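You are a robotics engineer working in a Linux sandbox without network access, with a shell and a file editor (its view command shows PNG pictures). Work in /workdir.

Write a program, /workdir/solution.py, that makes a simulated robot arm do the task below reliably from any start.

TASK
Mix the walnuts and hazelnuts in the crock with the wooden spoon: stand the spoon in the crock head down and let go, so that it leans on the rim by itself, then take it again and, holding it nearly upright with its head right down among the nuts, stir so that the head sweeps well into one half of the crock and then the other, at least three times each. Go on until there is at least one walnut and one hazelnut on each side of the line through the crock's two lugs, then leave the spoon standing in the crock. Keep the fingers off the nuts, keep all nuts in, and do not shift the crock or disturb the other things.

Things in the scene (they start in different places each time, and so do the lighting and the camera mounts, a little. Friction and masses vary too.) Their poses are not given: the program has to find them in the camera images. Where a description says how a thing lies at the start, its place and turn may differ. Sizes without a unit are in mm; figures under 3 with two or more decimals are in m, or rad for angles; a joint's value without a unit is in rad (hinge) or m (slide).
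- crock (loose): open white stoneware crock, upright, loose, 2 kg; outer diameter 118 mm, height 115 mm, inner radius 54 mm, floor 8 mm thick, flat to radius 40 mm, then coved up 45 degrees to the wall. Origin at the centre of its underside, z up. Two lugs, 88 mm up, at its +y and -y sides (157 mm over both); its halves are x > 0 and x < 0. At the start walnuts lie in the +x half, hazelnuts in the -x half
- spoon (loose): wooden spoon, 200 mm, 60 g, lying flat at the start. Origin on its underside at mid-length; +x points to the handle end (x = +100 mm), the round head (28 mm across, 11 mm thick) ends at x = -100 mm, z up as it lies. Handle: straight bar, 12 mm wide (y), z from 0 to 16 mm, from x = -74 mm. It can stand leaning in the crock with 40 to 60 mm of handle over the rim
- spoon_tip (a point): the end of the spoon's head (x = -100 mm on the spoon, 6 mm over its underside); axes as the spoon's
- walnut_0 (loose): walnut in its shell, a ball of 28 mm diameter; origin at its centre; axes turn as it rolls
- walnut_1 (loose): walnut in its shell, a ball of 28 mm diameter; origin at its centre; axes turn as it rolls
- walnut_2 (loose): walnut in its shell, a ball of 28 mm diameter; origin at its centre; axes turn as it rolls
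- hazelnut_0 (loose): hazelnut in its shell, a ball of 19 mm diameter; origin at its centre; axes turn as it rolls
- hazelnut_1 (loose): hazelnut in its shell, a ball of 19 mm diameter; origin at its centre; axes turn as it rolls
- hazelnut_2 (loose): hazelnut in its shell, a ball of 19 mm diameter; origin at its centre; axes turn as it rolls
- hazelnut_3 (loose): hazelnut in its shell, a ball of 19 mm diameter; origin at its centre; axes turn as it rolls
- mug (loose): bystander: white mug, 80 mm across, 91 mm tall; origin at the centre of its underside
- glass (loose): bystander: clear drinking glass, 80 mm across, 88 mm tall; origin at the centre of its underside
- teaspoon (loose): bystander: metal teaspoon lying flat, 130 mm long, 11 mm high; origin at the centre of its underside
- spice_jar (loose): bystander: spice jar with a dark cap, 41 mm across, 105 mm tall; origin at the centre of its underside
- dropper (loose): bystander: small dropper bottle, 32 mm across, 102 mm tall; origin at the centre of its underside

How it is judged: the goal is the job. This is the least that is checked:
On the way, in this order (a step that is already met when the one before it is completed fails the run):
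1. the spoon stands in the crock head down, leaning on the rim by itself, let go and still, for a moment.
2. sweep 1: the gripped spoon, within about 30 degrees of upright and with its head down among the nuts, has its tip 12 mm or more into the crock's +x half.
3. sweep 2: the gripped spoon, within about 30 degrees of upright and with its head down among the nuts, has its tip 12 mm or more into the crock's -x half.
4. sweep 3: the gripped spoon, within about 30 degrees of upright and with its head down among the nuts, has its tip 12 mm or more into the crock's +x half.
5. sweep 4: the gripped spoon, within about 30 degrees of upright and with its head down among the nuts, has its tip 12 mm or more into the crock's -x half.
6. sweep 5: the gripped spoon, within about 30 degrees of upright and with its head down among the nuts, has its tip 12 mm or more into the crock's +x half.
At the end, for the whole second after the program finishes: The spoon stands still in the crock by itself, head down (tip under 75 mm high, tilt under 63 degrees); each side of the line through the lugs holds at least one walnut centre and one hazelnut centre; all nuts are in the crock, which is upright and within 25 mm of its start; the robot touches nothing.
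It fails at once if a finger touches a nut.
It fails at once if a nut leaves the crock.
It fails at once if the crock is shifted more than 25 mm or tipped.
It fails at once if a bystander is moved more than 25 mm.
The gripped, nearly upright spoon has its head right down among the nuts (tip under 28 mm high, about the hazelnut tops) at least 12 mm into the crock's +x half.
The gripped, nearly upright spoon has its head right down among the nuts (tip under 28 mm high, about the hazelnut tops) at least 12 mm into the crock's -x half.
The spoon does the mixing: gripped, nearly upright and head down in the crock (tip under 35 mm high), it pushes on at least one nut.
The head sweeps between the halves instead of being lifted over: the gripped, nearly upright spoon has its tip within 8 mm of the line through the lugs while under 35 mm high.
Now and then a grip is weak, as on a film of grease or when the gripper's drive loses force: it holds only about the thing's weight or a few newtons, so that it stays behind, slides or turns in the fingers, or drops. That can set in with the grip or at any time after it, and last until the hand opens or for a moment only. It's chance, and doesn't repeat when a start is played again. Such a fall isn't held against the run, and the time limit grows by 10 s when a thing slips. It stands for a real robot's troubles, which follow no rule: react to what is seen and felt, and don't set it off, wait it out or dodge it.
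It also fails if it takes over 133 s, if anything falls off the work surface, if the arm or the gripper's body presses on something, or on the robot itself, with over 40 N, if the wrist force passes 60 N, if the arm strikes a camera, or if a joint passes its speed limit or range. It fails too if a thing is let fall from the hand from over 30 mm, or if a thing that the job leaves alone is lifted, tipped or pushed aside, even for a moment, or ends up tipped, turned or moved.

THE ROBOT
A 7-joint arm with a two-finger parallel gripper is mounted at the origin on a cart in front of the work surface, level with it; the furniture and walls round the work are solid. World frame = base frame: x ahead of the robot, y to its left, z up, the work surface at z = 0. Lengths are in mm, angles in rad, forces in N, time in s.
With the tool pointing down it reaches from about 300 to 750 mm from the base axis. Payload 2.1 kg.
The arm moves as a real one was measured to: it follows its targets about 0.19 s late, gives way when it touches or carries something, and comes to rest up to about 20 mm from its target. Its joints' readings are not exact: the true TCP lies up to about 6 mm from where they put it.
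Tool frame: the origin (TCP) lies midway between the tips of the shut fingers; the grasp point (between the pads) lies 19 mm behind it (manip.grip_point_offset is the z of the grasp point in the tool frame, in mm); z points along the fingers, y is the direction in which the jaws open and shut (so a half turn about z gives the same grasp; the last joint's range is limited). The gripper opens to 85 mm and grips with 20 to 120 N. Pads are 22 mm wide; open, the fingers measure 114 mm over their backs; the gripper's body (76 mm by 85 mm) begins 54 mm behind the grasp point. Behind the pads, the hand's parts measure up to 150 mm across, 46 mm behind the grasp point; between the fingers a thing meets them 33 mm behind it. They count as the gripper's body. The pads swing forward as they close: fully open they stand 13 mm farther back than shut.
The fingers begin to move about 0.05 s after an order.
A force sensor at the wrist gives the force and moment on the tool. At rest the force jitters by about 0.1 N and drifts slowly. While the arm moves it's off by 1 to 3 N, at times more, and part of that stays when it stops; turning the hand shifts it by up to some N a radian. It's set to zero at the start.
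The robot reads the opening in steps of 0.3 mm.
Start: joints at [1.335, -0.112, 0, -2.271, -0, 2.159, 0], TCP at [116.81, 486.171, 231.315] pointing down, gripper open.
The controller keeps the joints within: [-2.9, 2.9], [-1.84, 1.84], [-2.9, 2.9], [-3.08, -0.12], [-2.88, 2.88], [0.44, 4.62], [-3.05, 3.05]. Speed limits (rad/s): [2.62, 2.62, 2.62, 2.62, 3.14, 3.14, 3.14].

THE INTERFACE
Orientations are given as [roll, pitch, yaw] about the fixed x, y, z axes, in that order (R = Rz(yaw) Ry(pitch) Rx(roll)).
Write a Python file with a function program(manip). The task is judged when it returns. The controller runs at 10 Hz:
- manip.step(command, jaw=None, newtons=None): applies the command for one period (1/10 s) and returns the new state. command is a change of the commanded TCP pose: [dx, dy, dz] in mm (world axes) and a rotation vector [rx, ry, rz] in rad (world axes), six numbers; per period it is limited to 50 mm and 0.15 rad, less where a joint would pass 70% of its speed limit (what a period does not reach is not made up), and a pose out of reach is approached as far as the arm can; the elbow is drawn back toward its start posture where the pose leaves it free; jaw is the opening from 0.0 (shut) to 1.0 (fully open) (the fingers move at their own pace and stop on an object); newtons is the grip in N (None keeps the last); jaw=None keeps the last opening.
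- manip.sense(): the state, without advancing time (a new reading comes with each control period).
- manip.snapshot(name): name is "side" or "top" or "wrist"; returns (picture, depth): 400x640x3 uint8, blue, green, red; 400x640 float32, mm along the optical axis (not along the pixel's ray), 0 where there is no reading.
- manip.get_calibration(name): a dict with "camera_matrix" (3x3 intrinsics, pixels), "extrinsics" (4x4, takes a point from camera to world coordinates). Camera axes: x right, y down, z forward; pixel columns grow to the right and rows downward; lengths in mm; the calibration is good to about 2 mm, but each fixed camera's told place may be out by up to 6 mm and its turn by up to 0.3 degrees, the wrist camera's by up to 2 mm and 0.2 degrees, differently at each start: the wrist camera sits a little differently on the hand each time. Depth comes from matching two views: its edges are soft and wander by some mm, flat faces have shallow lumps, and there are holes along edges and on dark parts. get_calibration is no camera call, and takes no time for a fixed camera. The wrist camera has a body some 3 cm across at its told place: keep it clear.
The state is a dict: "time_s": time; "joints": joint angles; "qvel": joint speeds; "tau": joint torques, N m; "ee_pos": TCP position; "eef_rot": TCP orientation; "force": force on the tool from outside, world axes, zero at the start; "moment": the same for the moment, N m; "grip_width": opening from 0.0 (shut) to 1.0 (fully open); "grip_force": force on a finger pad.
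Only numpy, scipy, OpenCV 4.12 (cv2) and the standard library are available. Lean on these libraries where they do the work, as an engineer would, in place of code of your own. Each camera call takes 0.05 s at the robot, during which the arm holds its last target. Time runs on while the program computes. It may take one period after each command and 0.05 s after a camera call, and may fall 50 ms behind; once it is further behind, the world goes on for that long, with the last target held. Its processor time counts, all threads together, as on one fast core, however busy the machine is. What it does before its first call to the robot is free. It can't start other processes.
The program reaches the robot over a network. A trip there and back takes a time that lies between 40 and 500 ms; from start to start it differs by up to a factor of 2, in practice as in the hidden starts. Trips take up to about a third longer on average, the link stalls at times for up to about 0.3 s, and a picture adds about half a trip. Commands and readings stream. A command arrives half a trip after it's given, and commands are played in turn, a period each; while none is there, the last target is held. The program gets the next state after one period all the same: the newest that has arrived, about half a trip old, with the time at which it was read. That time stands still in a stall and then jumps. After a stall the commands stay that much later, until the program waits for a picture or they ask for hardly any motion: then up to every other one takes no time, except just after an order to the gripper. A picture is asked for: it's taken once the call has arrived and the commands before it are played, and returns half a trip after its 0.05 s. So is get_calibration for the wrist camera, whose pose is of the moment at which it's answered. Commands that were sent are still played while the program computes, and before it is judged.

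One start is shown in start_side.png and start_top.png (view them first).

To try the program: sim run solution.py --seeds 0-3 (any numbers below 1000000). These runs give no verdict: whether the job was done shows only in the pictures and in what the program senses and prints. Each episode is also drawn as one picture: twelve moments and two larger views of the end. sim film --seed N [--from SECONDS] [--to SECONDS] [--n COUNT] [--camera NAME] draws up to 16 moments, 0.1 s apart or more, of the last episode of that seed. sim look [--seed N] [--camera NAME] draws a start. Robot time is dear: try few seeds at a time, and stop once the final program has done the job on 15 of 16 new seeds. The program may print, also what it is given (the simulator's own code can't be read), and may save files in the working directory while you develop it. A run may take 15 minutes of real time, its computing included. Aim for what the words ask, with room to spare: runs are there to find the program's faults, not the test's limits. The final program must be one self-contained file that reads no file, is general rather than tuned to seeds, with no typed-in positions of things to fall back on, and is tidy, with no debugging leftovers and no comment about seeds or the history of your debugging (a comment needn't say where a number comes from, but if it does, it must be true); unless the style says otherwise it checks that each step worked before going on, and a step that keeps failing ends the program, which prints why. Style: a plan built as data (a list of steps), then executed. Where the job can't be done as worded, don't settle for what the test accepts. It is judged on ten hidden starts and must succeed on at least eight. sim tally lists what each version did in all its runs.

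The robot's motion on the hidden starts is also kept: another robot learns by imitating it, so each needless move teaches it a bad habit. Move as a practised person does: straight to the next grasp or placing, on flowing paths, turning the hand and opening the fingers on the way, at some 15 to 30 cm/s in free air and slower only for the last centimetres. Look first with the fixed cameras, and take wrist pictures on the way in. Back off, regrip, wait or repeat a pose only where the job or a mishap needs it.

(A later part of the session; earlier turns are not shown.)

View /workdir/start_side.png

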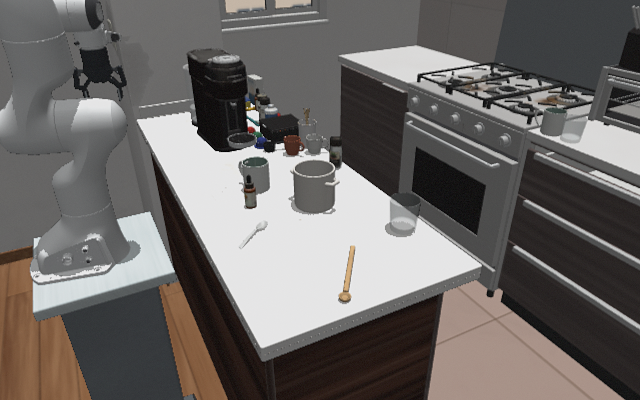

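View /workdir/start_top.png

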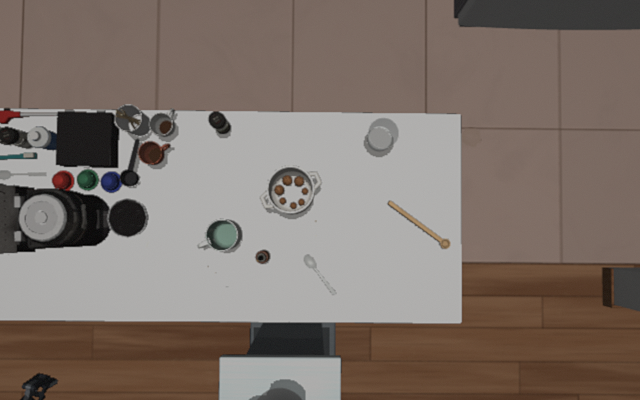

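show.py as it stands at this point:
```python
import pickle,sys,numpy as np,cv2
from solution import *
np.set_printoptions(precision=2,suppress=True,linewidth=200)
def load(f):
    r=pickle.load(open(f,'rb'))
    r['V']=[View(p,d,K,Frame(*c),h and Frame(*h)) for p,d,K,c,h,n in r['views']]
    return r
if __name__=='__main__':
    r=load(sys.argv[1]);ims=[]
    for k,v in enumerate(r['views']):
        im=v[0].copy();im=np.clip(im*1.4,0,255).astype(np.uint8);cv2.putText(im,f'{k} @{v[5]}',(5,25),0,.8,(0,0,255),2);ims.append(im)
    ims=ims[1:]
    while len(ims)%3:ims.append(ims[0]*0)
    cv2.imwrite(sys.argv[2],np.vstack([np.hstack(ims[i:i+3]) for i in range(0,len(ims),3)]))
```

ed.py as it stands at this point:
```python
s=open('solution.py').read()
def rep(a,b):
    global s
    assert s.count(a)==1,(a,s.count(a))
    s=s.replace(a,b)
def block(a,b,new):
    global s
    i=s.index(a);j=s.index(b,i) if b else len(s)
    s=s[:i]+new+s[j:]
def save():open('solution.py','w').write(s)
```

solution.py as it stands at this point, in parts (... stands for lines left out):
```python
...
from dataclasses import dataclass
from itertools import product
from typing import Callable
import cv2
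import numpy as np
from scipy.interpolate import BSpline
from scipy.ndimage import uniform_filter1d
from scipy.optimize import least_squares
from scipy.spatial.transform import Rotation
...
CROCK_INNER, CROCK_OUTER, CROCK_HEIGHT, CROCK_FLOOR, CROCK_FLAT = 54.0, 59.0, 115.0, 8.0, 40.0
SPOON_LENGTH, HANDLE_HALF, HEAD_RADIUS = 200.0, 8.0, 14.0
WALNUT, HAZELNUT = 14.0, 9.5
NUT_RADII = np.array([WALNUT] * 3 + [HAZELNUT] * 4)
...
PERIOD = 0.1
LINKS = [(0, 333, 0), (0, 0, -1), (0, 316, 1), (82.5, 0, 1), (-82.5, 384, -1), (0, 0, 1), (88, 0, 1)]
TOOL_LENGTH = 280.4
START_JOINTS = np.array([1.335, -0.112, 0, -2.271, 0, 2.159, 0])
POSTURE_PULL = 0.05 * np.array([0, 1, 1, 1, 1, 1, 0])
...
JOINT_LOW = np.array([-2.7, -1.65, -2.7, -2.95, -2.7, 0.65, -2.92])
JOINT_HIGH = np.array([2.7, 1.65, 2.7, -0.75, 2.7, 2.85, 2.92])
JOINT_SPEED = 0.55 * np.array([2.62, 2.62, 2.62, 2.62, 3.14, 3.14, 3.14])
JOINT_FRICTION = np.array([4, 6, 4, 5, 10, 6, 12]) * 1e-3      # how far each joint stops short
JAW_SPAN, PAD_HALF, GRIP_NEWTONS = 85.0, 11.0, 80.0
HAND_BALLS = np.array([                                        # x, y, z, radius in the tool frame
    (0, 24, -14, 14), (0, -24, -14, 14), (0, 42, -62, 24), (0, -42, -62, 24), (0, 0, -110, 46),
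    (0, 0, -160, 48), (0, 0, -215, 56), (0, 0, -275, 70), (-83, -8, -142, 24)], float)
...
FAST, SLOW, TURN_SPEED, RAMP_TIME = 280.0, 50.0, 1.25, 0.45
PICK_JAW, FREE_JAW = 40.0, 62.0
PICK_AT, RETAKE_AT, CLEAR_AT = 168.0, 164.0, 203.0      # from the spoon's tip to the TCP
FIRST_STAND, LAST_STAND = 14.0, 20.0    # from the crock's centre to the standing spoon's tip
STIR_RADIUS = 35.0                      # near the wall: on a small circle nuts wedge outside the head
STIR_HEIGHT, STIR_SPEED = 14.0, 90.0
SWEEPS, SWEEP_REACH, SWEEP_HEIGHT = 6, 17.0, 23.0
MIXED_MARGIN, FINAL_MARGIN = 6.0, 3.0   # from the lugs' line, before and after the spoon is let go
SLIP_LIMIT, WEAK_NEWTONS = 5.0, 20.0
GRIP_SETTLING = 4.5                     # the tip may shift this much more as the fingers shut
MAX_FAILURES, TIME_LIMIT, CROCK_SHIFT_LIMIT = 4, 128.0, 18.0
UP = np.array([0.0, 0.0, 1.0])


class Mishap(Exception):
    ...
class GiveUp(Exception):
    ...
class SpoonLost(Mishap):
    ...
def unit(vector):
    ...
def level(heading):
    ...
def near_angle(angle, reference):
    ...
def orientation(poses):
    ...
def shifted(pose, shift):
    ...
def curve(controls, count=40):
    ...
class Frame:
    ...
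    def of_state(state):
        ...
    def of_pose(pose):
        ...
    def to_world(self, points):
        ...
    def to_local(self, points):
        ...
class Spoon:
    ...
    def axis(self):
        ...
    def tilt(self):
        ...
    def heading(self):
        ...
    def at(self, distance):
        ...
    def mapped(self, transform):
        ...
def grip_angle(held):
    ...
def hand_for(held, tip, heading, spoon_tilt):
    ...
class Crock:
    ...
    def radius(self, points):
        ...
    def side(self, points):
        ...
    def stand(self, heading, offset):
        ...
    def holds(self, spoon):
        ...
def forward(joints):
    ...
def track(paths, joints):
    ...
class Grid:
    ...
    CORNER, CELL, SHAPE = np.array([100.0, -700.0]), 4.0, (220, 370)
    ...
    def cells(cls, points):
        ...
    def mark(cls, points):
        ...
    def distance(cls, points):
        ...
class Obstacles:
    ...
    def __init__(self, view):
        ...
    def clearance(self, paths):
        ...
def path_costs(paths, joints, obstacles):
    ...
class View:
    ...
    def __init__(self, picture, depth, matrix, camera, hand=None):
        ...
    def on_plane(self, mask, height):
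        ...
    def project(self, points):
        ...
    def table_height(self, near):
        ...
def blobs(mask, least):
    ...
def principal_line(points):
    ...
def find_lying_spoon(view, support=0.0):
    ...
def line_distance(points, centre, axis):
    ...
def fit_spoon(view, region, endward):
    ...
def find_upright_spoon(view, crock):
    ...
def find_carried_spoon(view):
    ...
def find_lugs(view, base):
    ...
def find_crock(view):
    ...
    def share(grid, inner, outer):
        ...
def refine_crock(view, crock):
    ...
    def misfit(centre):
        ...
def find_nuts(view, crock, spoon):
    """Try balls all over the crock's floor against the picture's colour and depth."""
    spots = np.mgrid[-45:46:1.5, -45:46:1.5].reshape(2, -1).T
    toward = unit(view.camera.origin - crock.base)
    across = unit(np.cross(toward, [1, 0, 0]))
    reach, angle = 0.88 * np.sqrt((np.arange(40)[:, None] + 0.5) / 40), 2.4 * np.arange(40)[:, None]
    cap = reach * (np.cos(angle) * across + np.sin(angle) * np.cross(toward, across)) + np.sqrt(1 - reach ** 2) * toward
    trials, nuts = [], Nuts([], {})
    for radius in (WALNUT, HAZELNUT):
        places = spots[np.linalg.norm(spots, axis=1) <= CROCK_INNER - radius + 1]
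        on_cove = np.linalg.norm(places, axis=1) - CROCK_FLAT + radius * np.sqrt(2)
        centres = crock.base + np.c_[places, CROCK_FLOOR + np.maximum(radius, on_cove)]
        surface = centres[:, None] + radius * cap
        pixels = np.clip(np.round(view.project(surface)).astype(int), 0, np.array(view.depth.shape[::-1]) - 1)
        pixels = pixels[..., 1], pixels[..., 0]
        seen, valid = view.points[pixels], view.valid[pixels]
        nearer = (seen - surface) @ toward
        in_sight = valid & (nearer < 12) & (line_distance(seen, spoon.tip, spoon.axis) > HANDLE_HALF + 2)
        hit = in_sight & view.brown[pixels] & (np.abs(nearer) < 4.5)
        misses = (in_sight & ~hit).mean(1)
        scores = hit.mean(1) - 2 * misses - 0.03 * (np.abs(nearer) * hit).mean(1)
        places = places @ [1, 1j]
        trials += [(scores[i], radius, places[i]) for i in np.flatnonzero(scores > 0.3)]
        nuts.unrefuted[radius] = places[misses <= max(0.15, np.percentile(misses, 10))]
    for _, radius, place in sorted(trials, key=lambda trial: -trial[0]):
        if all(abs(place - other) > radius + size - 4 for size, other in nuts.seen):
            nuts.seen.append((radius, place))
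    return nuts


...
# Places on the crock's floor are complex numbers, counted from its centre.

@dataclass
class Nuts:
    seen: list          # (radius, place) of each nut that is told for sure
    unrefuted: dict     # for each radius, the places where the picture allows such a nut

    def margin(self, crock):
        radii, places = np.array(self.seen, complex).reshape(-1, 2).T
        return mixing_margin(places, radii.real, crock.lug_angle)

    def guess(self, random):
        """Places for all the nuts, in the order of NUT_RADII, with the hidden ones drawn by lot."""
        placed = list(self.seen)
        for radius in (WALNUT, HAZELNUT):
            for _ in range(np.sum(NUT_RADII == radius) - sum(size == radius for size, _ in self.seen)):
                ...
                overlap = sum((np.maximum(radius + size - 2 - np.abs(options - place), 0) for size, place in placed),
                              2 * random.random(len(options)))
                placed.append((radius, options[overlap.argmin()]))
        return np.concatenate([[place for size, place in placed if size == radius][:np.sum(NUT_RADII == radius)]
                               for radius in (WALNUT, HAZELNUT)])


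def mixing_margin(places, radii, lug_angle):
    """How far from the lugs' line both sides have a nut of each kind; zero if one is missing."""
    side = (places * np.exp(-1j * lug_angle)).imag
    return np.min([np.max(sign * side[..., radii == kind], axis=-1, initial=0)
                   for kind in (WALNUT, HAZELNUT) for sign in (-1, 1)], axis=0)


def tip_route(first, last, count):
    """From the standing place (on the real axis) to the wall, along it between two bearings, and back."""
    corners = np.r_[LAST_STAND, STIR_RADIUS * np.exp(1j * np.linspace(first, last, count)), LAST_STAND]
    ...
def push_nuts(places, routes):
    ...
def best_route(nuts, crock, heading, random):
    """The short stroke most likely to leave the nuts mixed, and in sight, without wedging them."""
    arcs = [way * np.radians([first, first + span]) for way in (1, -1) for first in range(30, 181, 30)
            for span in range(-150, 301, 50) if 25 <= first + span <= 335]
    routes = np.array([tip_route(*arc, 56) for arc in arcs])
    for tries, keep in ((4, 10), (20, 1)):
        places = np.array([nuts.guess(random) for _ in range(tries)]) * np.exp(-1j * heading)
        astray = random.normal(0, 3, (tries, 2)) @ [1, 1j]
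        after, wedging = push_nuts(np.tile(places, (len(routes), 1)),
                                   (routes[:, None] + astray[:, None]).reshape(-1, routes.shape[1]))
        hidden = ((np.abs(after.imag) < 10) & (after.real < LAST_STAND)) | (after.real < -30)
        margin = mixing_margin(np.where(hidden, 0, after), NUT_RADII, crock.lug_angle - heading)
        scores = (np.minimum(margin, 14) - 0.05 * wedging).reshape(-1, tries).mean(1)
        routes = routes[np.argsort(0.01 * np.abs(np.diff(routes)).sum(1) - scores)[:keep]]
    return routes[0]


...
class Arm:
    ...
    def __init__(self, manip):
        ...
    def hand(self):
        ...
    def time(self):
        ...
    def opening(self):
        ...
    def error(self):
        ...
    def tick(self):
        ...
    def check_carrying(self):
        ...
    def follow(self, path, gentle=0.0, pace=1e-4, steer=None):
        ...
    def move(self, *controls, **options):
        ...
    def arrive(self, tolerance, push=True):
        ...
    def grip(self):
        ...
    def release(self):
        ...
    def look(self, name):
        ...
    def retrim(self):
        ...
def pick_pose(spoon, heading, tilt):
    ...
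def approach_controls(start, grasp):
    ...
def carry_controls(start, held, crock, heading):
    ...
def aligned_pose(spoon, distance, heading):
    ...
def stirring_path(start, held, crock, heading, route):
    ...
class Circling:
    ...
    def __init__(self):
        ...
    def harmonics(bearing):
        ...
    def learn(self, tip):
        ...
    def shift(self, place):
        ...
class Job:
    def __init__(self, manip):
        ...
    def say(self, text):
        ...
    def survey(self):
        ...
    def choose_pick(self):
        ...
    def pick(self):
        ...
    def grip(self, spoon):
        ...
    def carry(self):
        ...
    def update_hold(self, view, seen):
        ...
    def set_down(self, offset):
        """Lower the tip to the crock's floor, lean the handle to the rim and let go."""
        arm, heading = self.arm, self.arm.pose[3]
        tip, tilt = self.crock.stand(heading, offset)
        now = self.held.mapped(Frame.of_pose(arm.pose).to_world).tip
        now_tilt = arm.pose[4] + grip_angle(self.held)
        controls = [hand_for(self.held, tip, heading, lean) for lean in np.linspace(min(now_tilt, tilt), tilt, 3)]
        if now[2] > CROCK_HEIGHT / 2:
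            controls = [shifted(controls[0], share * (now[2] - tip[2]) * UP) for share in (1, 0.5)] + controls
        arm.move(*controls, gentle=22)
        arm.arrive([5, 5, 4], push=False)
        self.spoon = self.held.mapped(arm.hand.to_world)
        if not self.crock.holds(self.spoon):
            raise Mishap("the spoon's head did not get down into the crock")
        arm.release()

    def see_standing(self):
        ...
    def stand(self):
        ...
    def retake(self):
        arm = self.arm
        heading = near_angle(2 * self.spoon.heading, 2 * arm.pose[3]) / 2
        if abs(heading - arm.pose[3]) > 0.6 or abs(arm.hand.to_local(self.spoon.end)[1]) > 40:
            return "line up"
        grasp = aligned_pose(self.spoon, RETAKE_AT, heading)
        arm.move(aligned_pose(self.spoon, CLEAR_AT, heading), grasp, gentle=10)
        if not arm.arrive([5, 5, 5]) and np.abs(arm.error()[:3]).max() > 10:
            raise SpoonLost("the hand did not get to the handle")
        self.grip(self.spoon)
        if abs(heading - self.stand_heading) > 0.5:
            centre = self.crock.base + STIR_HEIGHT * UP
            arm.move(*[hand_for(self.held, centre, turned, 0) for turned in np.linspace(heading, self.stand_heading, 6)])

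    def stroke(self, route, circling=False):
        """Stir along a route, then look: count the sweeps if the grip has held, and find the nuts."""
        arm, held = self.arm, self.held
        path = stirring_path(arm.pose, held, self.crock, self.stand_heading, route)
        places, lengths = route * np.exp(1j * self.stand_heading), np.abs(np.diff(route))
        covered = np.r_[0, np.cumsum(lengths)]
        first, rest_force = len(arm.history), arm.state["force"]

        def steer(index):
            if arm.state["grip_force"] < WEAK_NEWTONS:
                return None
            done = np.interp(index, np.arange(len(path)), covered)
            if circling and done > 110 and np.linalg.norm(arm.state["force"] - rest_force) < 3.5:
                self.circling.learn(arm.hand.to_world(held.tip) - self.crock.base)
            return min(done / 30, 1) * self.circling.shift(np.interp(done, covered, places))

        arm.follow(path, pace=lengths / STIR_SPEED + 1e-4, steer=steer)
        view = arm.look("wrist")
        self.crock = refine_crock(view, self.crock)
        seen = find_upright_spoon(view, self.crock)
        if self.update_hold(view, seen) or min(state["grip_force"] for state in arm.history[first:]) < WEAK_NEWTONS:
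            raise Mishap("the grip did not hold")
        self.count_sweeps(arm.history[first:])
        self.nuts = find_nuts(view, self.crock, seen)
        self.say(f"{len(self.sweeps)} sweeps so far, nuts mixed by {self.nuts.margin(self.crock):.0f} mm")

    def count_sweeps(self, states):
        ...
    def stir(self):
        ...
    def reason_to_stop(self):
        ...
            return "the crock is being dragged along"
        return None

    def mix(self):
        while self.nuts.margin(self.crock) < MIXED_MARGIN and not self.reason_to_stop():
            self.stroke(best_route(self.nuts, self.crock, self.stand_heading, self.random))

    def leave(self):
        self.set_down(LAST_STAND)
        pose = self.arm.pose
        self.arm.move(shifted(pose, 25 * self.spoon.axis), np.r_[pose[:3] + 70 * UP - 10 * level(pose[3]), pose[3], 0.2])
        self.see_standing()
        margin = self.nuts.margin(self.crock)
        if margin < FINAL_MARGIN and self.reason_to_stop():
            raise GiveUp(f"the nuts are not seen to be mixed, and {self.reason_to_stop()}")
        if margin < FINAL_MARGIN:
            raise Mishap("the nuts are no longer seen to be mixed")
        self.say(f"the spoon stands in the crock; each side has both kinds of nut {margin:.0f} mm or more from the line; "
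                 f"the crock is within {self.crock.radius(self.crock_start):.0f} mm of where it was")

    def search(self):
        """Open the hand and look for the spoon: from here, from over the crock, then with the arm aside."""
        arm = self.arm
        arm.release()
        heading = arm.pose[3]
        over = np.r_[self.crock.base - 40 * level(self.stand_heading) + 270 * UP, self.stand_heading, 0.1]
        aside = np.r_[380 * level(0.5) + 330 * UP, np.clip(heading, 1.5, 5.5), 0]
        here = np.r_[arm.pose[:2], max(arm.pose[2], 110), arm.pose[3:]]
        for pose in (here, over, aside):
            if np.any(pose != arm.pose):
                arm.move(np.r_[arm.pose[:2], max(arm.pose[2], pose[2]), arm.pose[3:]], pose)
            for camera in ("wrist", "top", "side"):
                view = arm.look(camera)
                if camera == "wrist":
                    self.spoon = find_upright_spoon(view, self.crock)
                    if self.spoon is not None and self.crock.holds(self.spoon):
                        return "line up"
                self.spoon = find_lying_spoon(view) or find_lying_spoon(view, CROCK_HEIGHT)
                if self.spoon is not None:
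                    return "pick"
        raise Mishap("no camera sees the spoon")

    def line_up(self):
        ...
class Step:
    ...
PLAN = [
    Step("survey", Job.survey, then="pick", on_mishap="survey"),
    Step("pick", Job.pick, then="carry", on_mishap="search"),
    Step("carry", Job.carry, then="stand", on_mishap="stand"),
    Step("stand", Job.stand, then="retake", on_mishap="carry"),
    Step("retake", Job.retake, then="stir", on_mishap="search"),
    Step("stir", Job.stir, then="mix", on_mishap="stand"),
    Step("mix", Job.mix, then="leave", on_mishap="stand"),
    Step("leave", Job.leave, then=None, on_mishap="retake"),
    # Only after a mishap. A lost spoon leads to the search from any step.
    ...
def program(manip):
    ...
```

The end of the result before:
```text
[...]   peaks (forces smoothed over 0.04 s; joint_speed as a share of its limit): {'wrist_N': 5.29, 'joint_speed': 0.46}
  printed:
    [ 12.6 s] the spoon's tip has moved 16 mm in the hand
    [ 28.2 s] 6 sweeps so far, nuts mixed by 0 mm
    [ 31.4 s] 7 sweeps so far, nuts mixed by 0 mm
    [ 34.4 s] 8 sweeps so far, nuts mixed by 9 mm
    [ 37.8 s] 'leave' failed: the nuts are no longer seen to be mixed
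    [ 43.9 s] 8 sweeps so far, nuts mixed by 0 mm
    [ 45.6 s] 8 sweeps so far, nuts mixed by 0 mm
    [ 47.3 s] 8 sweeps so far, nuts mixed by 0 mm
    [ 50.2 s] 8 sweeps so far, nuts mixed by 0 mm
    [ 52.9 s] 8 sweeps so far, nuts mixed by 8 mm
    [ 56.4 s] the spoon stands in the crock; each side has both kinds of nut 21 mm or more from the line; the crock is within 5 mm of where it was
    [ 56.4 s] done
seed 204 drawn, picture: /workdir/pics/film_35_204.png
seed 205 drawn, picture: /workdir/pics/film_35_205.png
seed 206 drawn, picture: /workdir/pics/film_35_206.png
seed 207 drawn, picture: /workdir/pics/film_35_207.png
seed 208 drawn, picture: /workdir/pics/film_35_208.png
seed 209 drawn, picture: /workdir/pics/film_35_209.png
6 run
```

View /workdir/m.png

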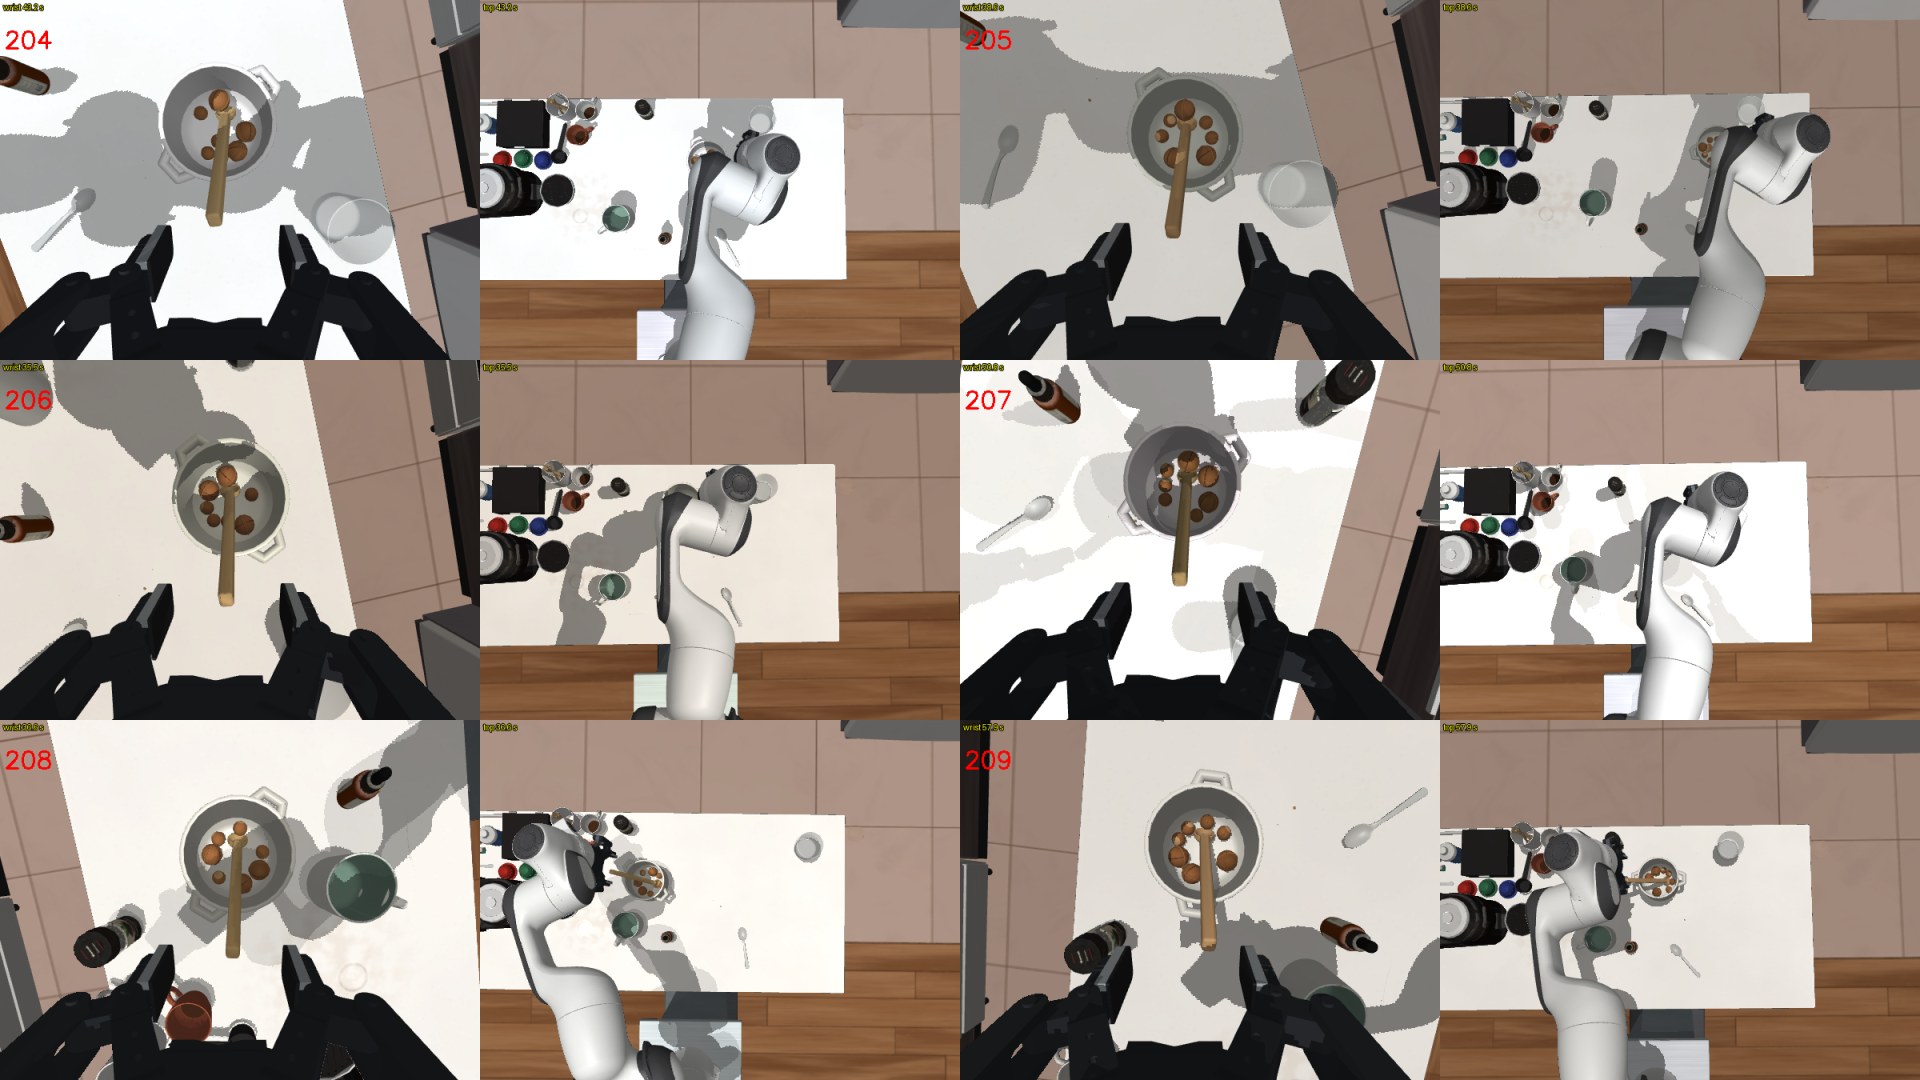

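```bash
cd /workdir; sim film --seed 204 --from 29.8 --to 33 --n 8 --camera wrist; sim film --seed 207 --from 29.6 --to 33.4 --n 8 --camera wrist; sim film --seed 209 --from 34.4 --to 37.8 --n 8 --camera wrist; sim film --seed 208 --from 11 --to 34 --n 8 --camera side; python3 -c "
import cv2,numpy as np,glob,os
fs=sorted(glob.glob('pics/part_*'),key=os.path.getmtime)[-4:];print(fs)
ims=[cv2.imread(f) for f in fs];rows=[]
for im in ims[:3]:
    rows.append(np.hstack([cv2.resize(im[225*(k//4)+50:225*(k//4)+170,300*(k%4)+85:300*(k%4)+205],None,fx=2,fy=2,interpolation=cv2.INTER_CUBIC) for k in range(8)]))
cv2.imwrite('m.png',np.vstack(rows+[cv2.resize(ims[3],None,fx=1.6,fy=1.6)]))"
```

View /workdir/m.png

```text
picture: /workdir/pics/part_5_204.png
picture: /workdir/pics/part_6_207.png
picture: /workdir/pics/part_7_209.png
picture: /workdir/pics/part_8_208.png
['pics/part_5_204.png', 'pics/part_6_207.png', 'pics/part_7_209.png', 'pics/part_8_208.png']
```

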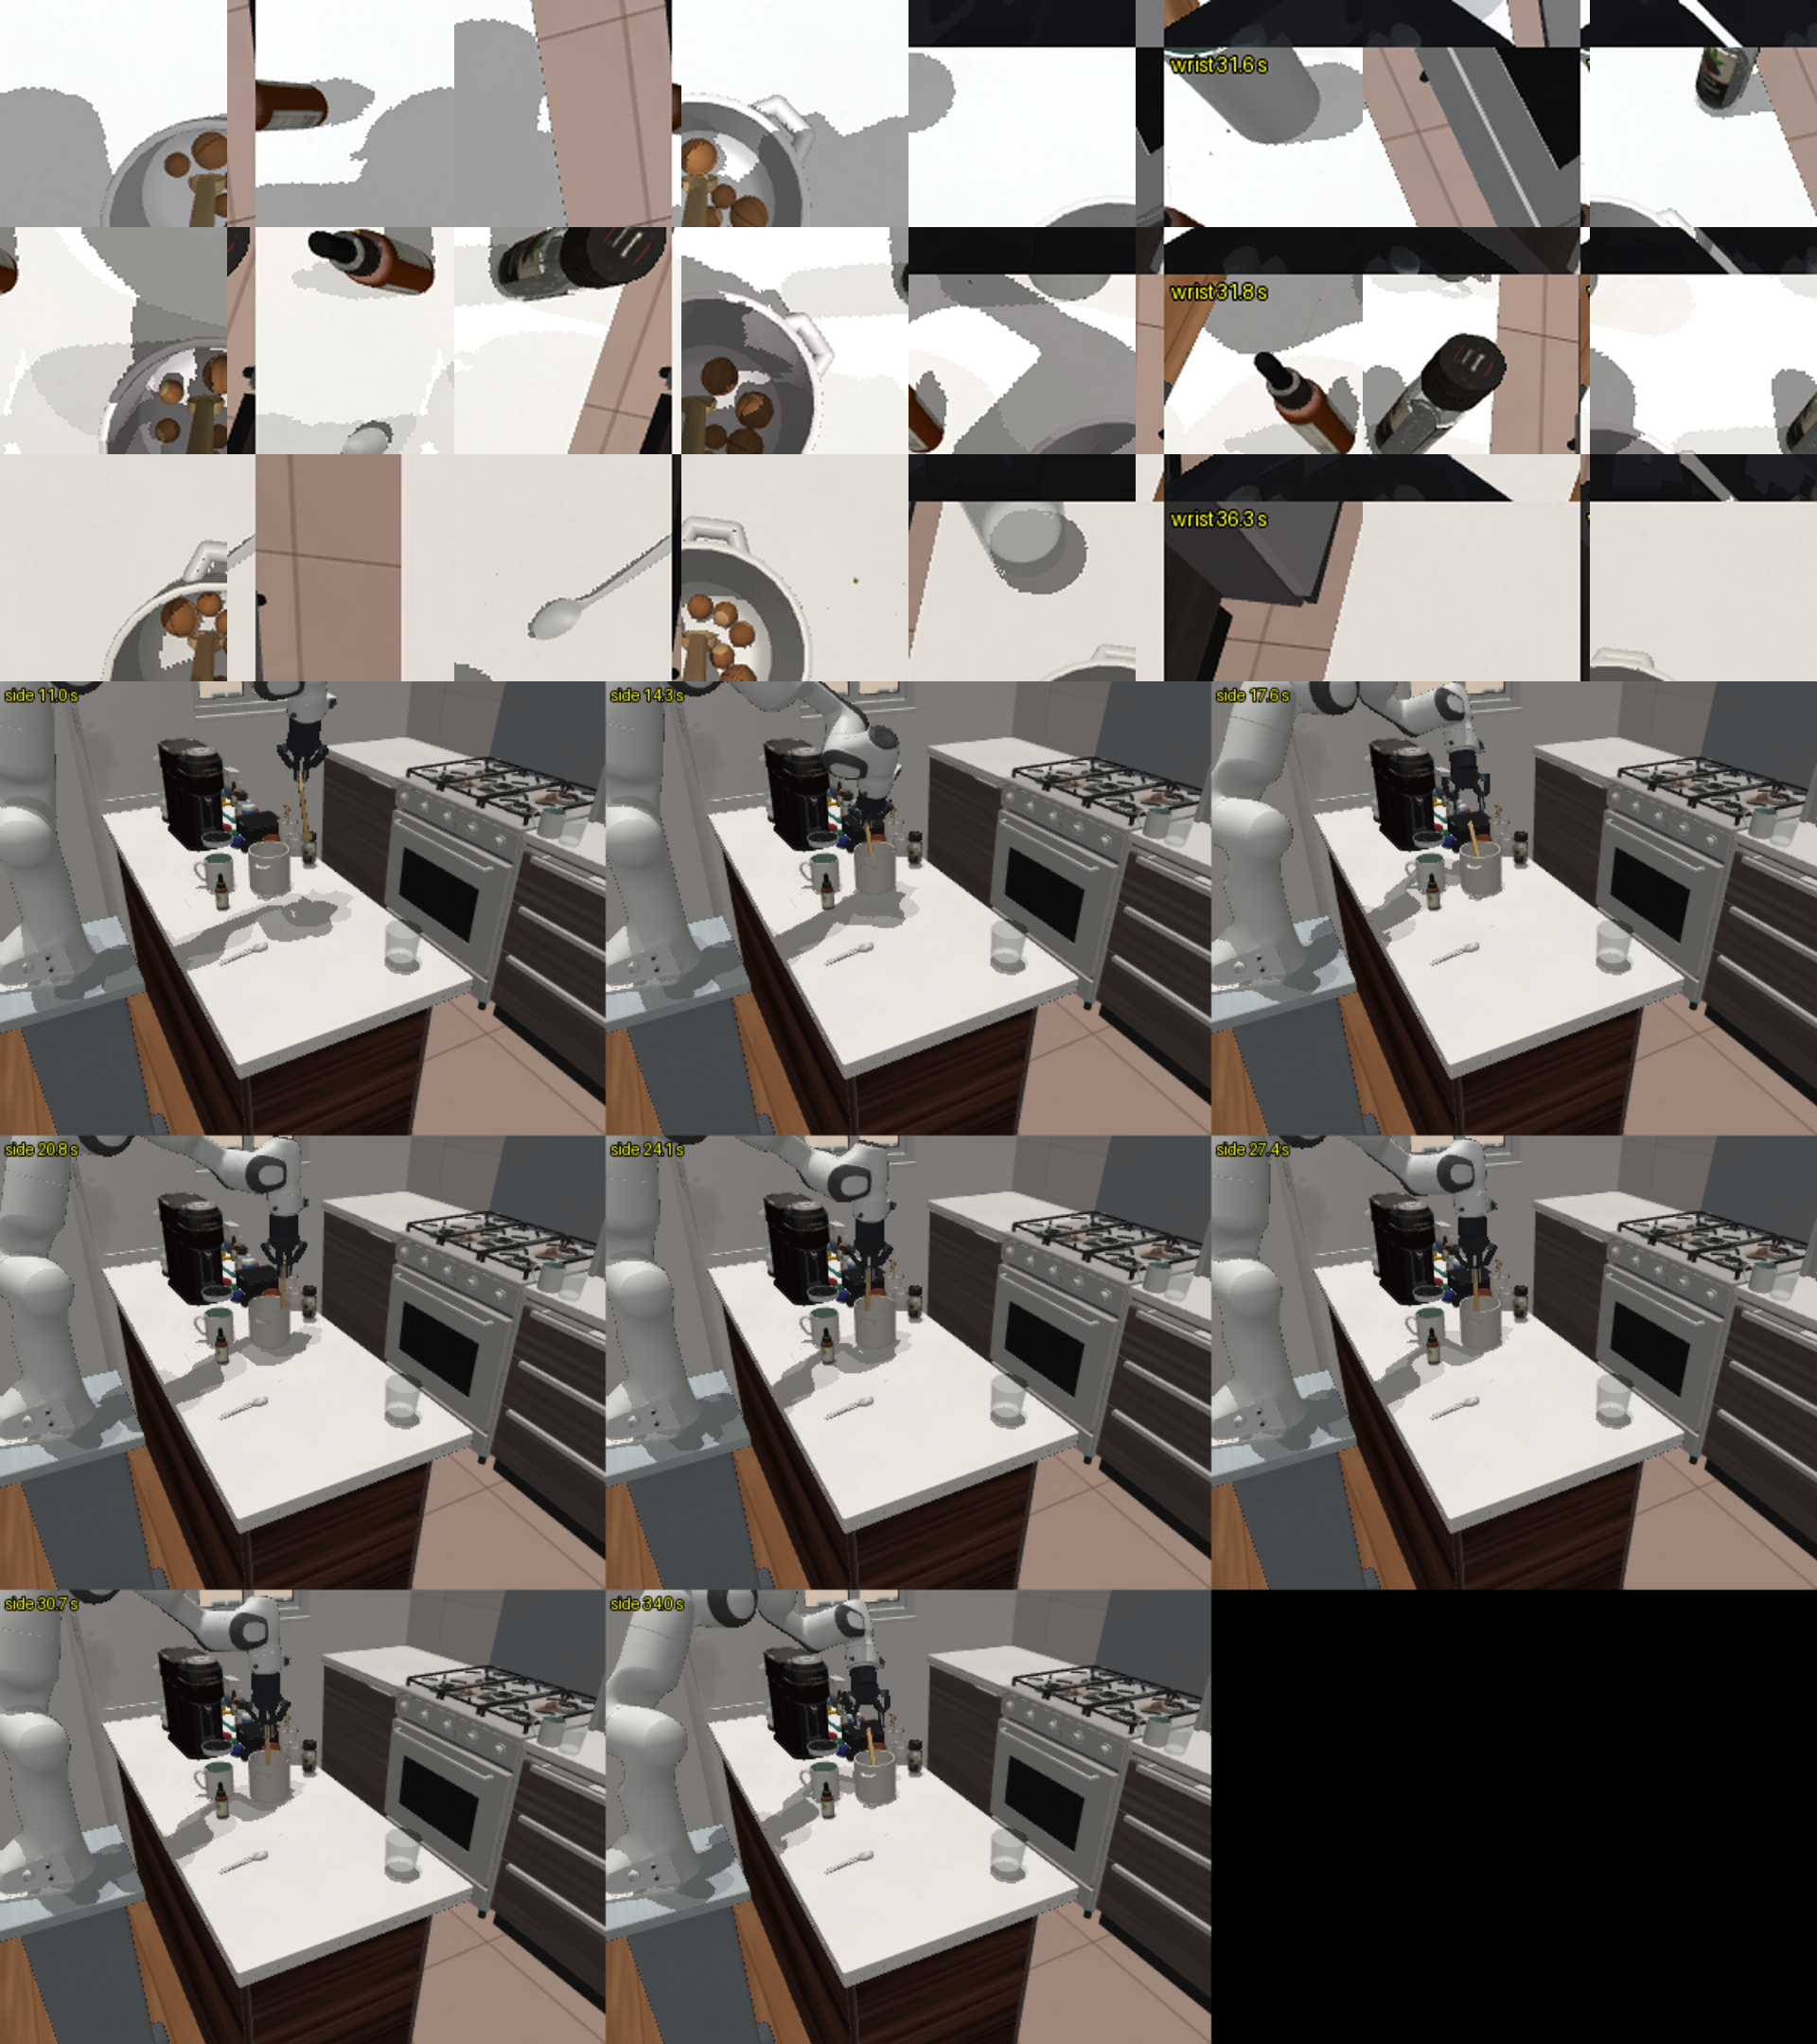

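```bash
cd /workdir; python3 -c "
import cv2,numpy as np
rows=[]
for f in ['pics/part_5_204.png', 'pics/part_6_207.png', 'pics/part_7_209.png']:
    im=cv2.imread(f)
    rows.append(np.hstack([cv2.resize(im[300*(k//3)+80:300*(k//3)+220,400*(k%3)+120:400*(k%3)+260],None,fx=1.7,fy=1.7,interpolation=cv2.INTER_CUBIC) for k in range(8)]))
cv2.imwrite('m.png',np.vstack(rows))"
cat > t13.py <<'E'
from show import *
for f in ['d/r_221919409.pkl','d/r_221922181.pkl','d/r_222223770.pkl','d/r_222200325.pkl','d/r_221945859.pkl']:
    r=load(f);v=r['V'][-2];c=find_crock(r['V'][0])
    for w in r['V'][2:-1]:
        if w.hand is not None:c=refine_crock(w,c)
    h=find_upright_spoon(v,c).mapped(v.hand.to_local);a=r['views'][-2][5];o=[]
    for c_,j,s,p in r['steps'][a:a+22]:
        if s['grip_force']<1:break
        t=Frame.of_state(s).to_world(h.tip)-c.base;z=(t[0]+1j*t[1])*np.exp(-1j*p[3]);o.append('%.0f,%.0f,%.0f'%(z.real,z.imag,t[2]))
    print(' '.join(o))
E
python3 t13.py
```

View /workdir/m.png

```text
19,2,14 19,2,14 19,2,14 19,2,14 19,2,14 21,1,13 23,-1,12 25,-2,11 22,-1,10 16,-1,11 11,-2,11 9,-3,12 11,-3,12 13,-3,12 15,-2,12 16,-2,12 17,-2,12
18,1,14 18,1,14 18,1,14 18,1,14 18,1,14 19,-1,14 25,-3,13 28,-4,13 26,-6,12 19,-8,11 13,-8,10 12,-6,9 15,-4,8 17,-3,8 18,-2,8 19,-2,9 19,-2,9
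21,8,15 21,8,15 21,8,15 21,8,15 20,8,15 21,7,15 22,6,15 21,7,15 20,8,16 15,9,16 12,8,14 12,7,13 15,6,13 17,5,14 17,4,13 17,4,13 17,4,13 17,3,13 18,2,14 19,1,14
21,-5,13 21,-5,13 21,-5,13 21,-5,13 21,-5,13 21,-4,13 24,-2,12 23,-1,12 18,-1,11 13,-0,11 11,0,12 12,1,12 14,2,12 14,2,12 14,2,13 14,2,13 14,2,13 14,2,13 14,3,13
17,-5,11 17,-5,11 17,-5,11 18,-4,11 22,-3,12 27,1,13 26,4,15 24,7,17 21,7,16 20,6,14 21,5,11 22,3,10 22,2,10 21,1,10 21,0,10 21,-1,11
```

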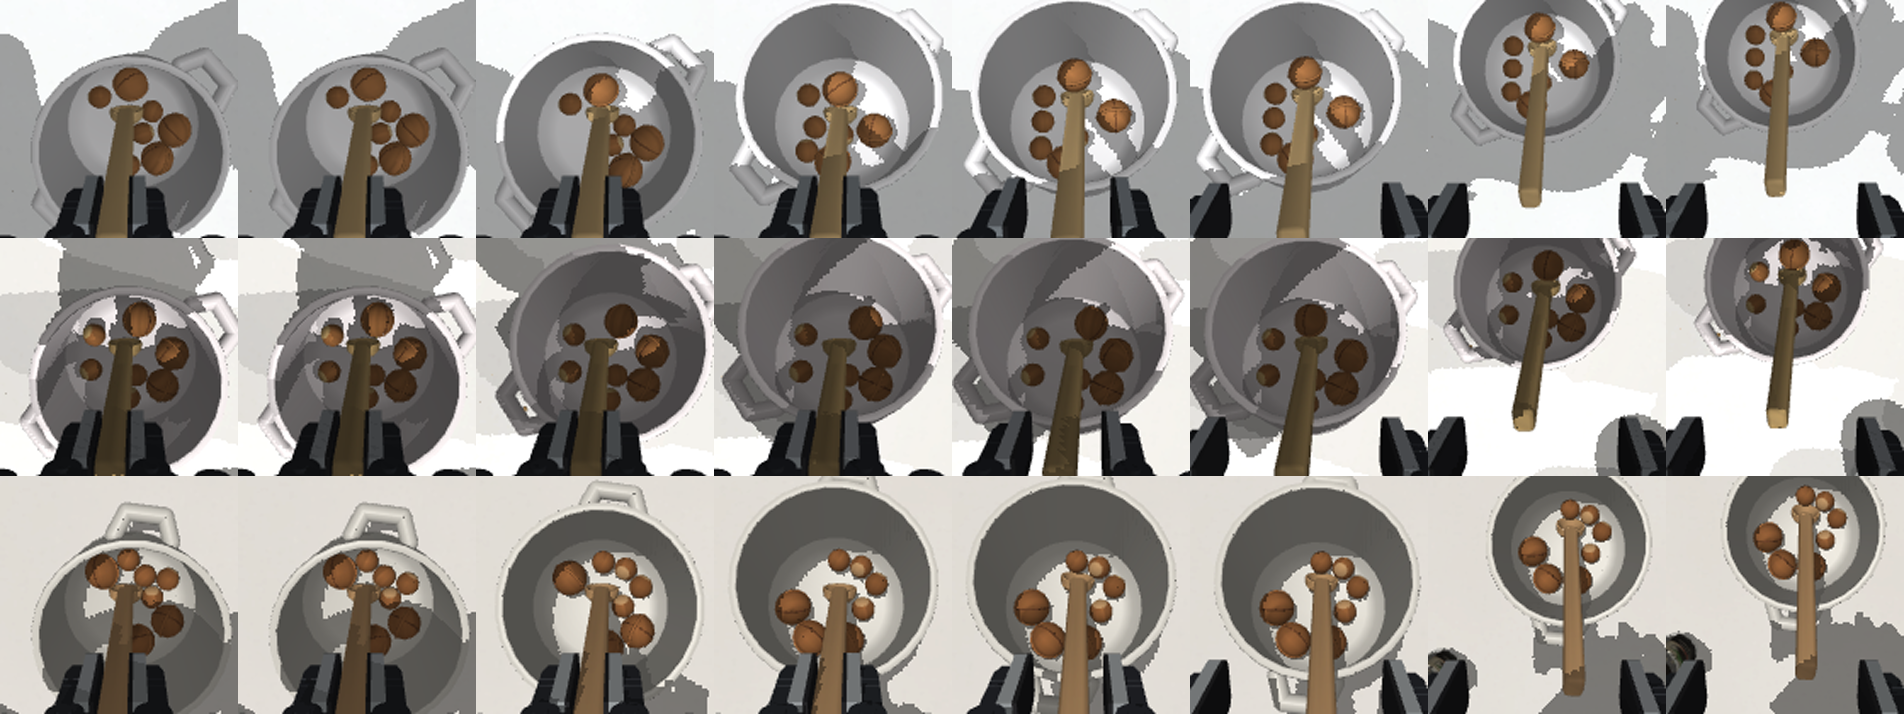

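```bash
cd /workdir; cp solution.py v1.py; cat > edit11.py <<'E'
from ed import *
rep('''    def margin(self, crock):
        radii, places = np.array(self.seen, complex).reshape(-1, 2).T
        return mixing_margin(places, radii.real, crock.lug_angle)
''','''    def margin(self, crock, head=np.inf):
        radii, places = np.array(self.seen, complex).reshape(-1, 2).T
        return mixing_margin(places, radii.real, crock.lug_angle, head)

    def add(self, radius, place):
        if all(abs(place - other) > radius + size - 4 for size, other in self.seen):
            self.seen.append((radius, place))
''')
rep('''        if all(abs(place - other) > radius + size - 4 for size, other in nuts.seen):
            nuts.seen.append((radius, place))
''','''        nuts.add(radius, place)
''')
rep('''def mixing_margin(places, radii, lug_angle):
    """How far from the lugs' line both sides have a nut of each kind; zero if one is missing."""
    side = (places * np.exp(-1j * lug_angle)).imag
    return np.min([np.max(sign * side[..., radii == kind], axis=-1, initial=0)
''','''def mixing_margin(places, radii, lug_angle, head):
    """How far from the lugs' line both sides have a nut of each kind; zero if one is missing.

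    Nuts next to the spoon's head count for less, as standing the spoon may nudge them.
    """
    side = (places * np.exp(-1j * lug_angle)).imag
    doubt = NUDGE_ALLOWANCE * (np.abs(places - head) < radii + HEAD_RADIUS + 3)
    return np.min([np.max((sign * side - doubt)[..., radii == kind], axis=-1, initial=0)
''')
rep('NUT_RADII, crock.lug_angle - heading)','NUT_RADII, crock.lug_angle - heading, LAST_STAND)')
rep('SLIP_LIMIT, WEAK','NUDGE_ALLOWANCE, LEAN_TIME = 8.0, 1.1\nSLIP_LIMIT, WEAK')
rep('if 25 <= first + span <= 335]','if 25 <= first + span <= 335 and (first, span) != (30, 0)]')
rep('''        if now[2] > CROCK_HEIGHT / 2:
            controls = [shifted(controls[0], share * (now[2] - tip[2]) * UP) for share in (1, 0.5)] + controls
        arm.move(*controls, gentle=22)
''','''        if now[2] > CROCK_HEIGHT / 2:
            above = [shifted(controls[0], share * (now[2] - tip[2]) * UP) for share in (1, 0.5)]
            arm.move(*above, *controls, gentle=22)
        else:       # slowly, or the tip wobbles and kicks the nuts
            arm.follow(curve([arm.pose, *controls[1:]], 41), pace=LEAN_TIME / 40)
''')
rep('''        self.say(f"{len(self.sweeps)} sweeps so far, nuts mixed by {self.nuts.margin(self.crock):.0f} mm")
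''','''        self.say(f"{len(self.sweeps)} sweeps so far, nuts mixed by {self.sure_margin():.0f} mm")

    def sure_margin(self):
        return self.nuts.margin(self.crock, LAST_STAND * np.exp(1j * self.stand_heading))
''')
rep('while self.nuts.margin(self.crock) < MIXED_MARGIN','while self.sure_margin() < MIXED_MARGIN')
block('    def leave(self)','    def search','''    def leave(self):
        arm = self.arm
        self.set_down(LAST_STAND)
        heading = arm.pose[3]
        away = np.r_[arm.pose[:3] + 70 * UP - 10 * level(heading), heading, 0.2]
        arm.move(shifted(arm.pose, 25 * self.spoon.axis), away)
        self.see_standing()
        if self.nuts.margin(self.crock) < FINAL_MARGIN:
            self.look_under_handle()
        margin = self.nuts.margin(self.crock)
        if margin < FINAL_MARGIN and self.reason_to_stop():
            raise GiveUp(f"the nuts are not seen to be mixed, and {self.reason_to_stop()}")
        if margin < FINAL_MARGIN:
            raise Mishap("the nuts are no longer seen to be mixed")
        self.say(f"the spoon stands in the crock; both sides have both kinds of nut {margin:.0f} mm or more "
                 f"from the line; the crock is within {self.crock.radius(self.crock_start):.0f} mm of where it was")

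    def look_under_handle(self):
        """Look again from one side, if nuts hidden by the handle may well complete the mixing."""
        guesses = np.array([self.nuts.guess(self.random) for _ in range(20)])
        if np.mean(mixing_margin(guesses, NUT_RADII, self.crock.lug_angle, np.inf) >= FINAL_MARGIN) < 0.25:
            return
        self.say("looking under the handle")
        before, sideways = self.nuts.seen, level(self.arm.pose[3] + np.pi / 2)
        side = np.sign((self.spoon.tip - self.spoon.end) @ sideways)
        self.arm.move(shifted(self.arm.pose, 45 * side * sideways + 10 * UP))
        self.see_standing()
        for nut in before:
            self.nuts.add(*nut)

''')
rep('abs(arm.hand.to_local(self.spoon.end)[1]) > 40:','abs(arm.hand.to_local(self.spoon.end)[1]) > 40 and arm.pose[2] < 215:')
rep('''        if abs(heading - arm.pose[3]) > 0.6 or abs(arm.hand.to_local(self.spoon.end)[1]) > 40 and arm.pose[2] < 215:
''','''        end = arm.hand.to_local(self.spoon.end)
        if abs(heading - arm.pose[3]) > 0.6 or abs(end[1]) > 40 + max(end[2], 0):
''')
rep('''            centre = self.crock.base + STIR_HEIGHT * UP
            arm.move(*[hand_for(self.held, centre, turned, 0) for turned in np.linspace(heading, self.stand_heading, 6)])
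''','''            centre, headings = self.crock.base + STIR_HEIGHT * UP, np.linspace(heading, self.stand_heading, 6)
            arm.move(*[hand_for(self.held, centre, turned, 0) for turned in headings])
''')
save()
E
python3 edit11.py; awk 'length>120' solution.py; cat > t14.py <<'E'
from show import *
r=load('d/r_221499906.pkl');c=find_crock(r['V'][0]);rng=np.random.default_rng(0)
for v in r['V'][2:]:
    c=refine_crock(v,c);sp=find_upright_spoon(v,c)
    if sp is None or not c.holds(sp):continue
    n=find_nuts(v,c,sp);g=np.array([n.guess(rng) for _ in range(20)])
    print(len(n.seen),'%.0f %.0f'%(n.margin(c),n.margin(c,20*np.exp(1.77j))),np.mean(mixing_margin(g,NUT_RADII,c.lug_angle,np.inf)>=3),best_route(n,c,1.77,rng)[::14].round())
print(Nuts([],{}).margin(c))
E
python3 t14.py
```

```text
6 0 0 0.0 [ 20. -3.j   4.-34.j -32.-14.j -19.+14.j]
6 0 0 0.0 [ 18. +2.j -12.+26.j -34. +3.j -14.-17.j]
5 0 0 0.45 [ 20. -2.j  11.-33.j -23.-26.j -14. -8.j]
6 0 0 0.35 [ 20. -2.j  11.-33.j -23.-26.j -14. -8.j]
6 15 15 1.0 [ 18. -1.j  -6. -9.j -26.-16.j  -4. -8.j]
5 2 2 1.0 [ 18. -1.j  -6. -9.j -26.-16.j  -4. -8.j]
7 23 15 1.0 [ 18. -2.j   1.-15.j -14.-27.j   2.-14.j]
7 27 20 1.0 [ 18. -2.j   1.-15.j -14.-27.j   2.-14.j]
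0.0
```

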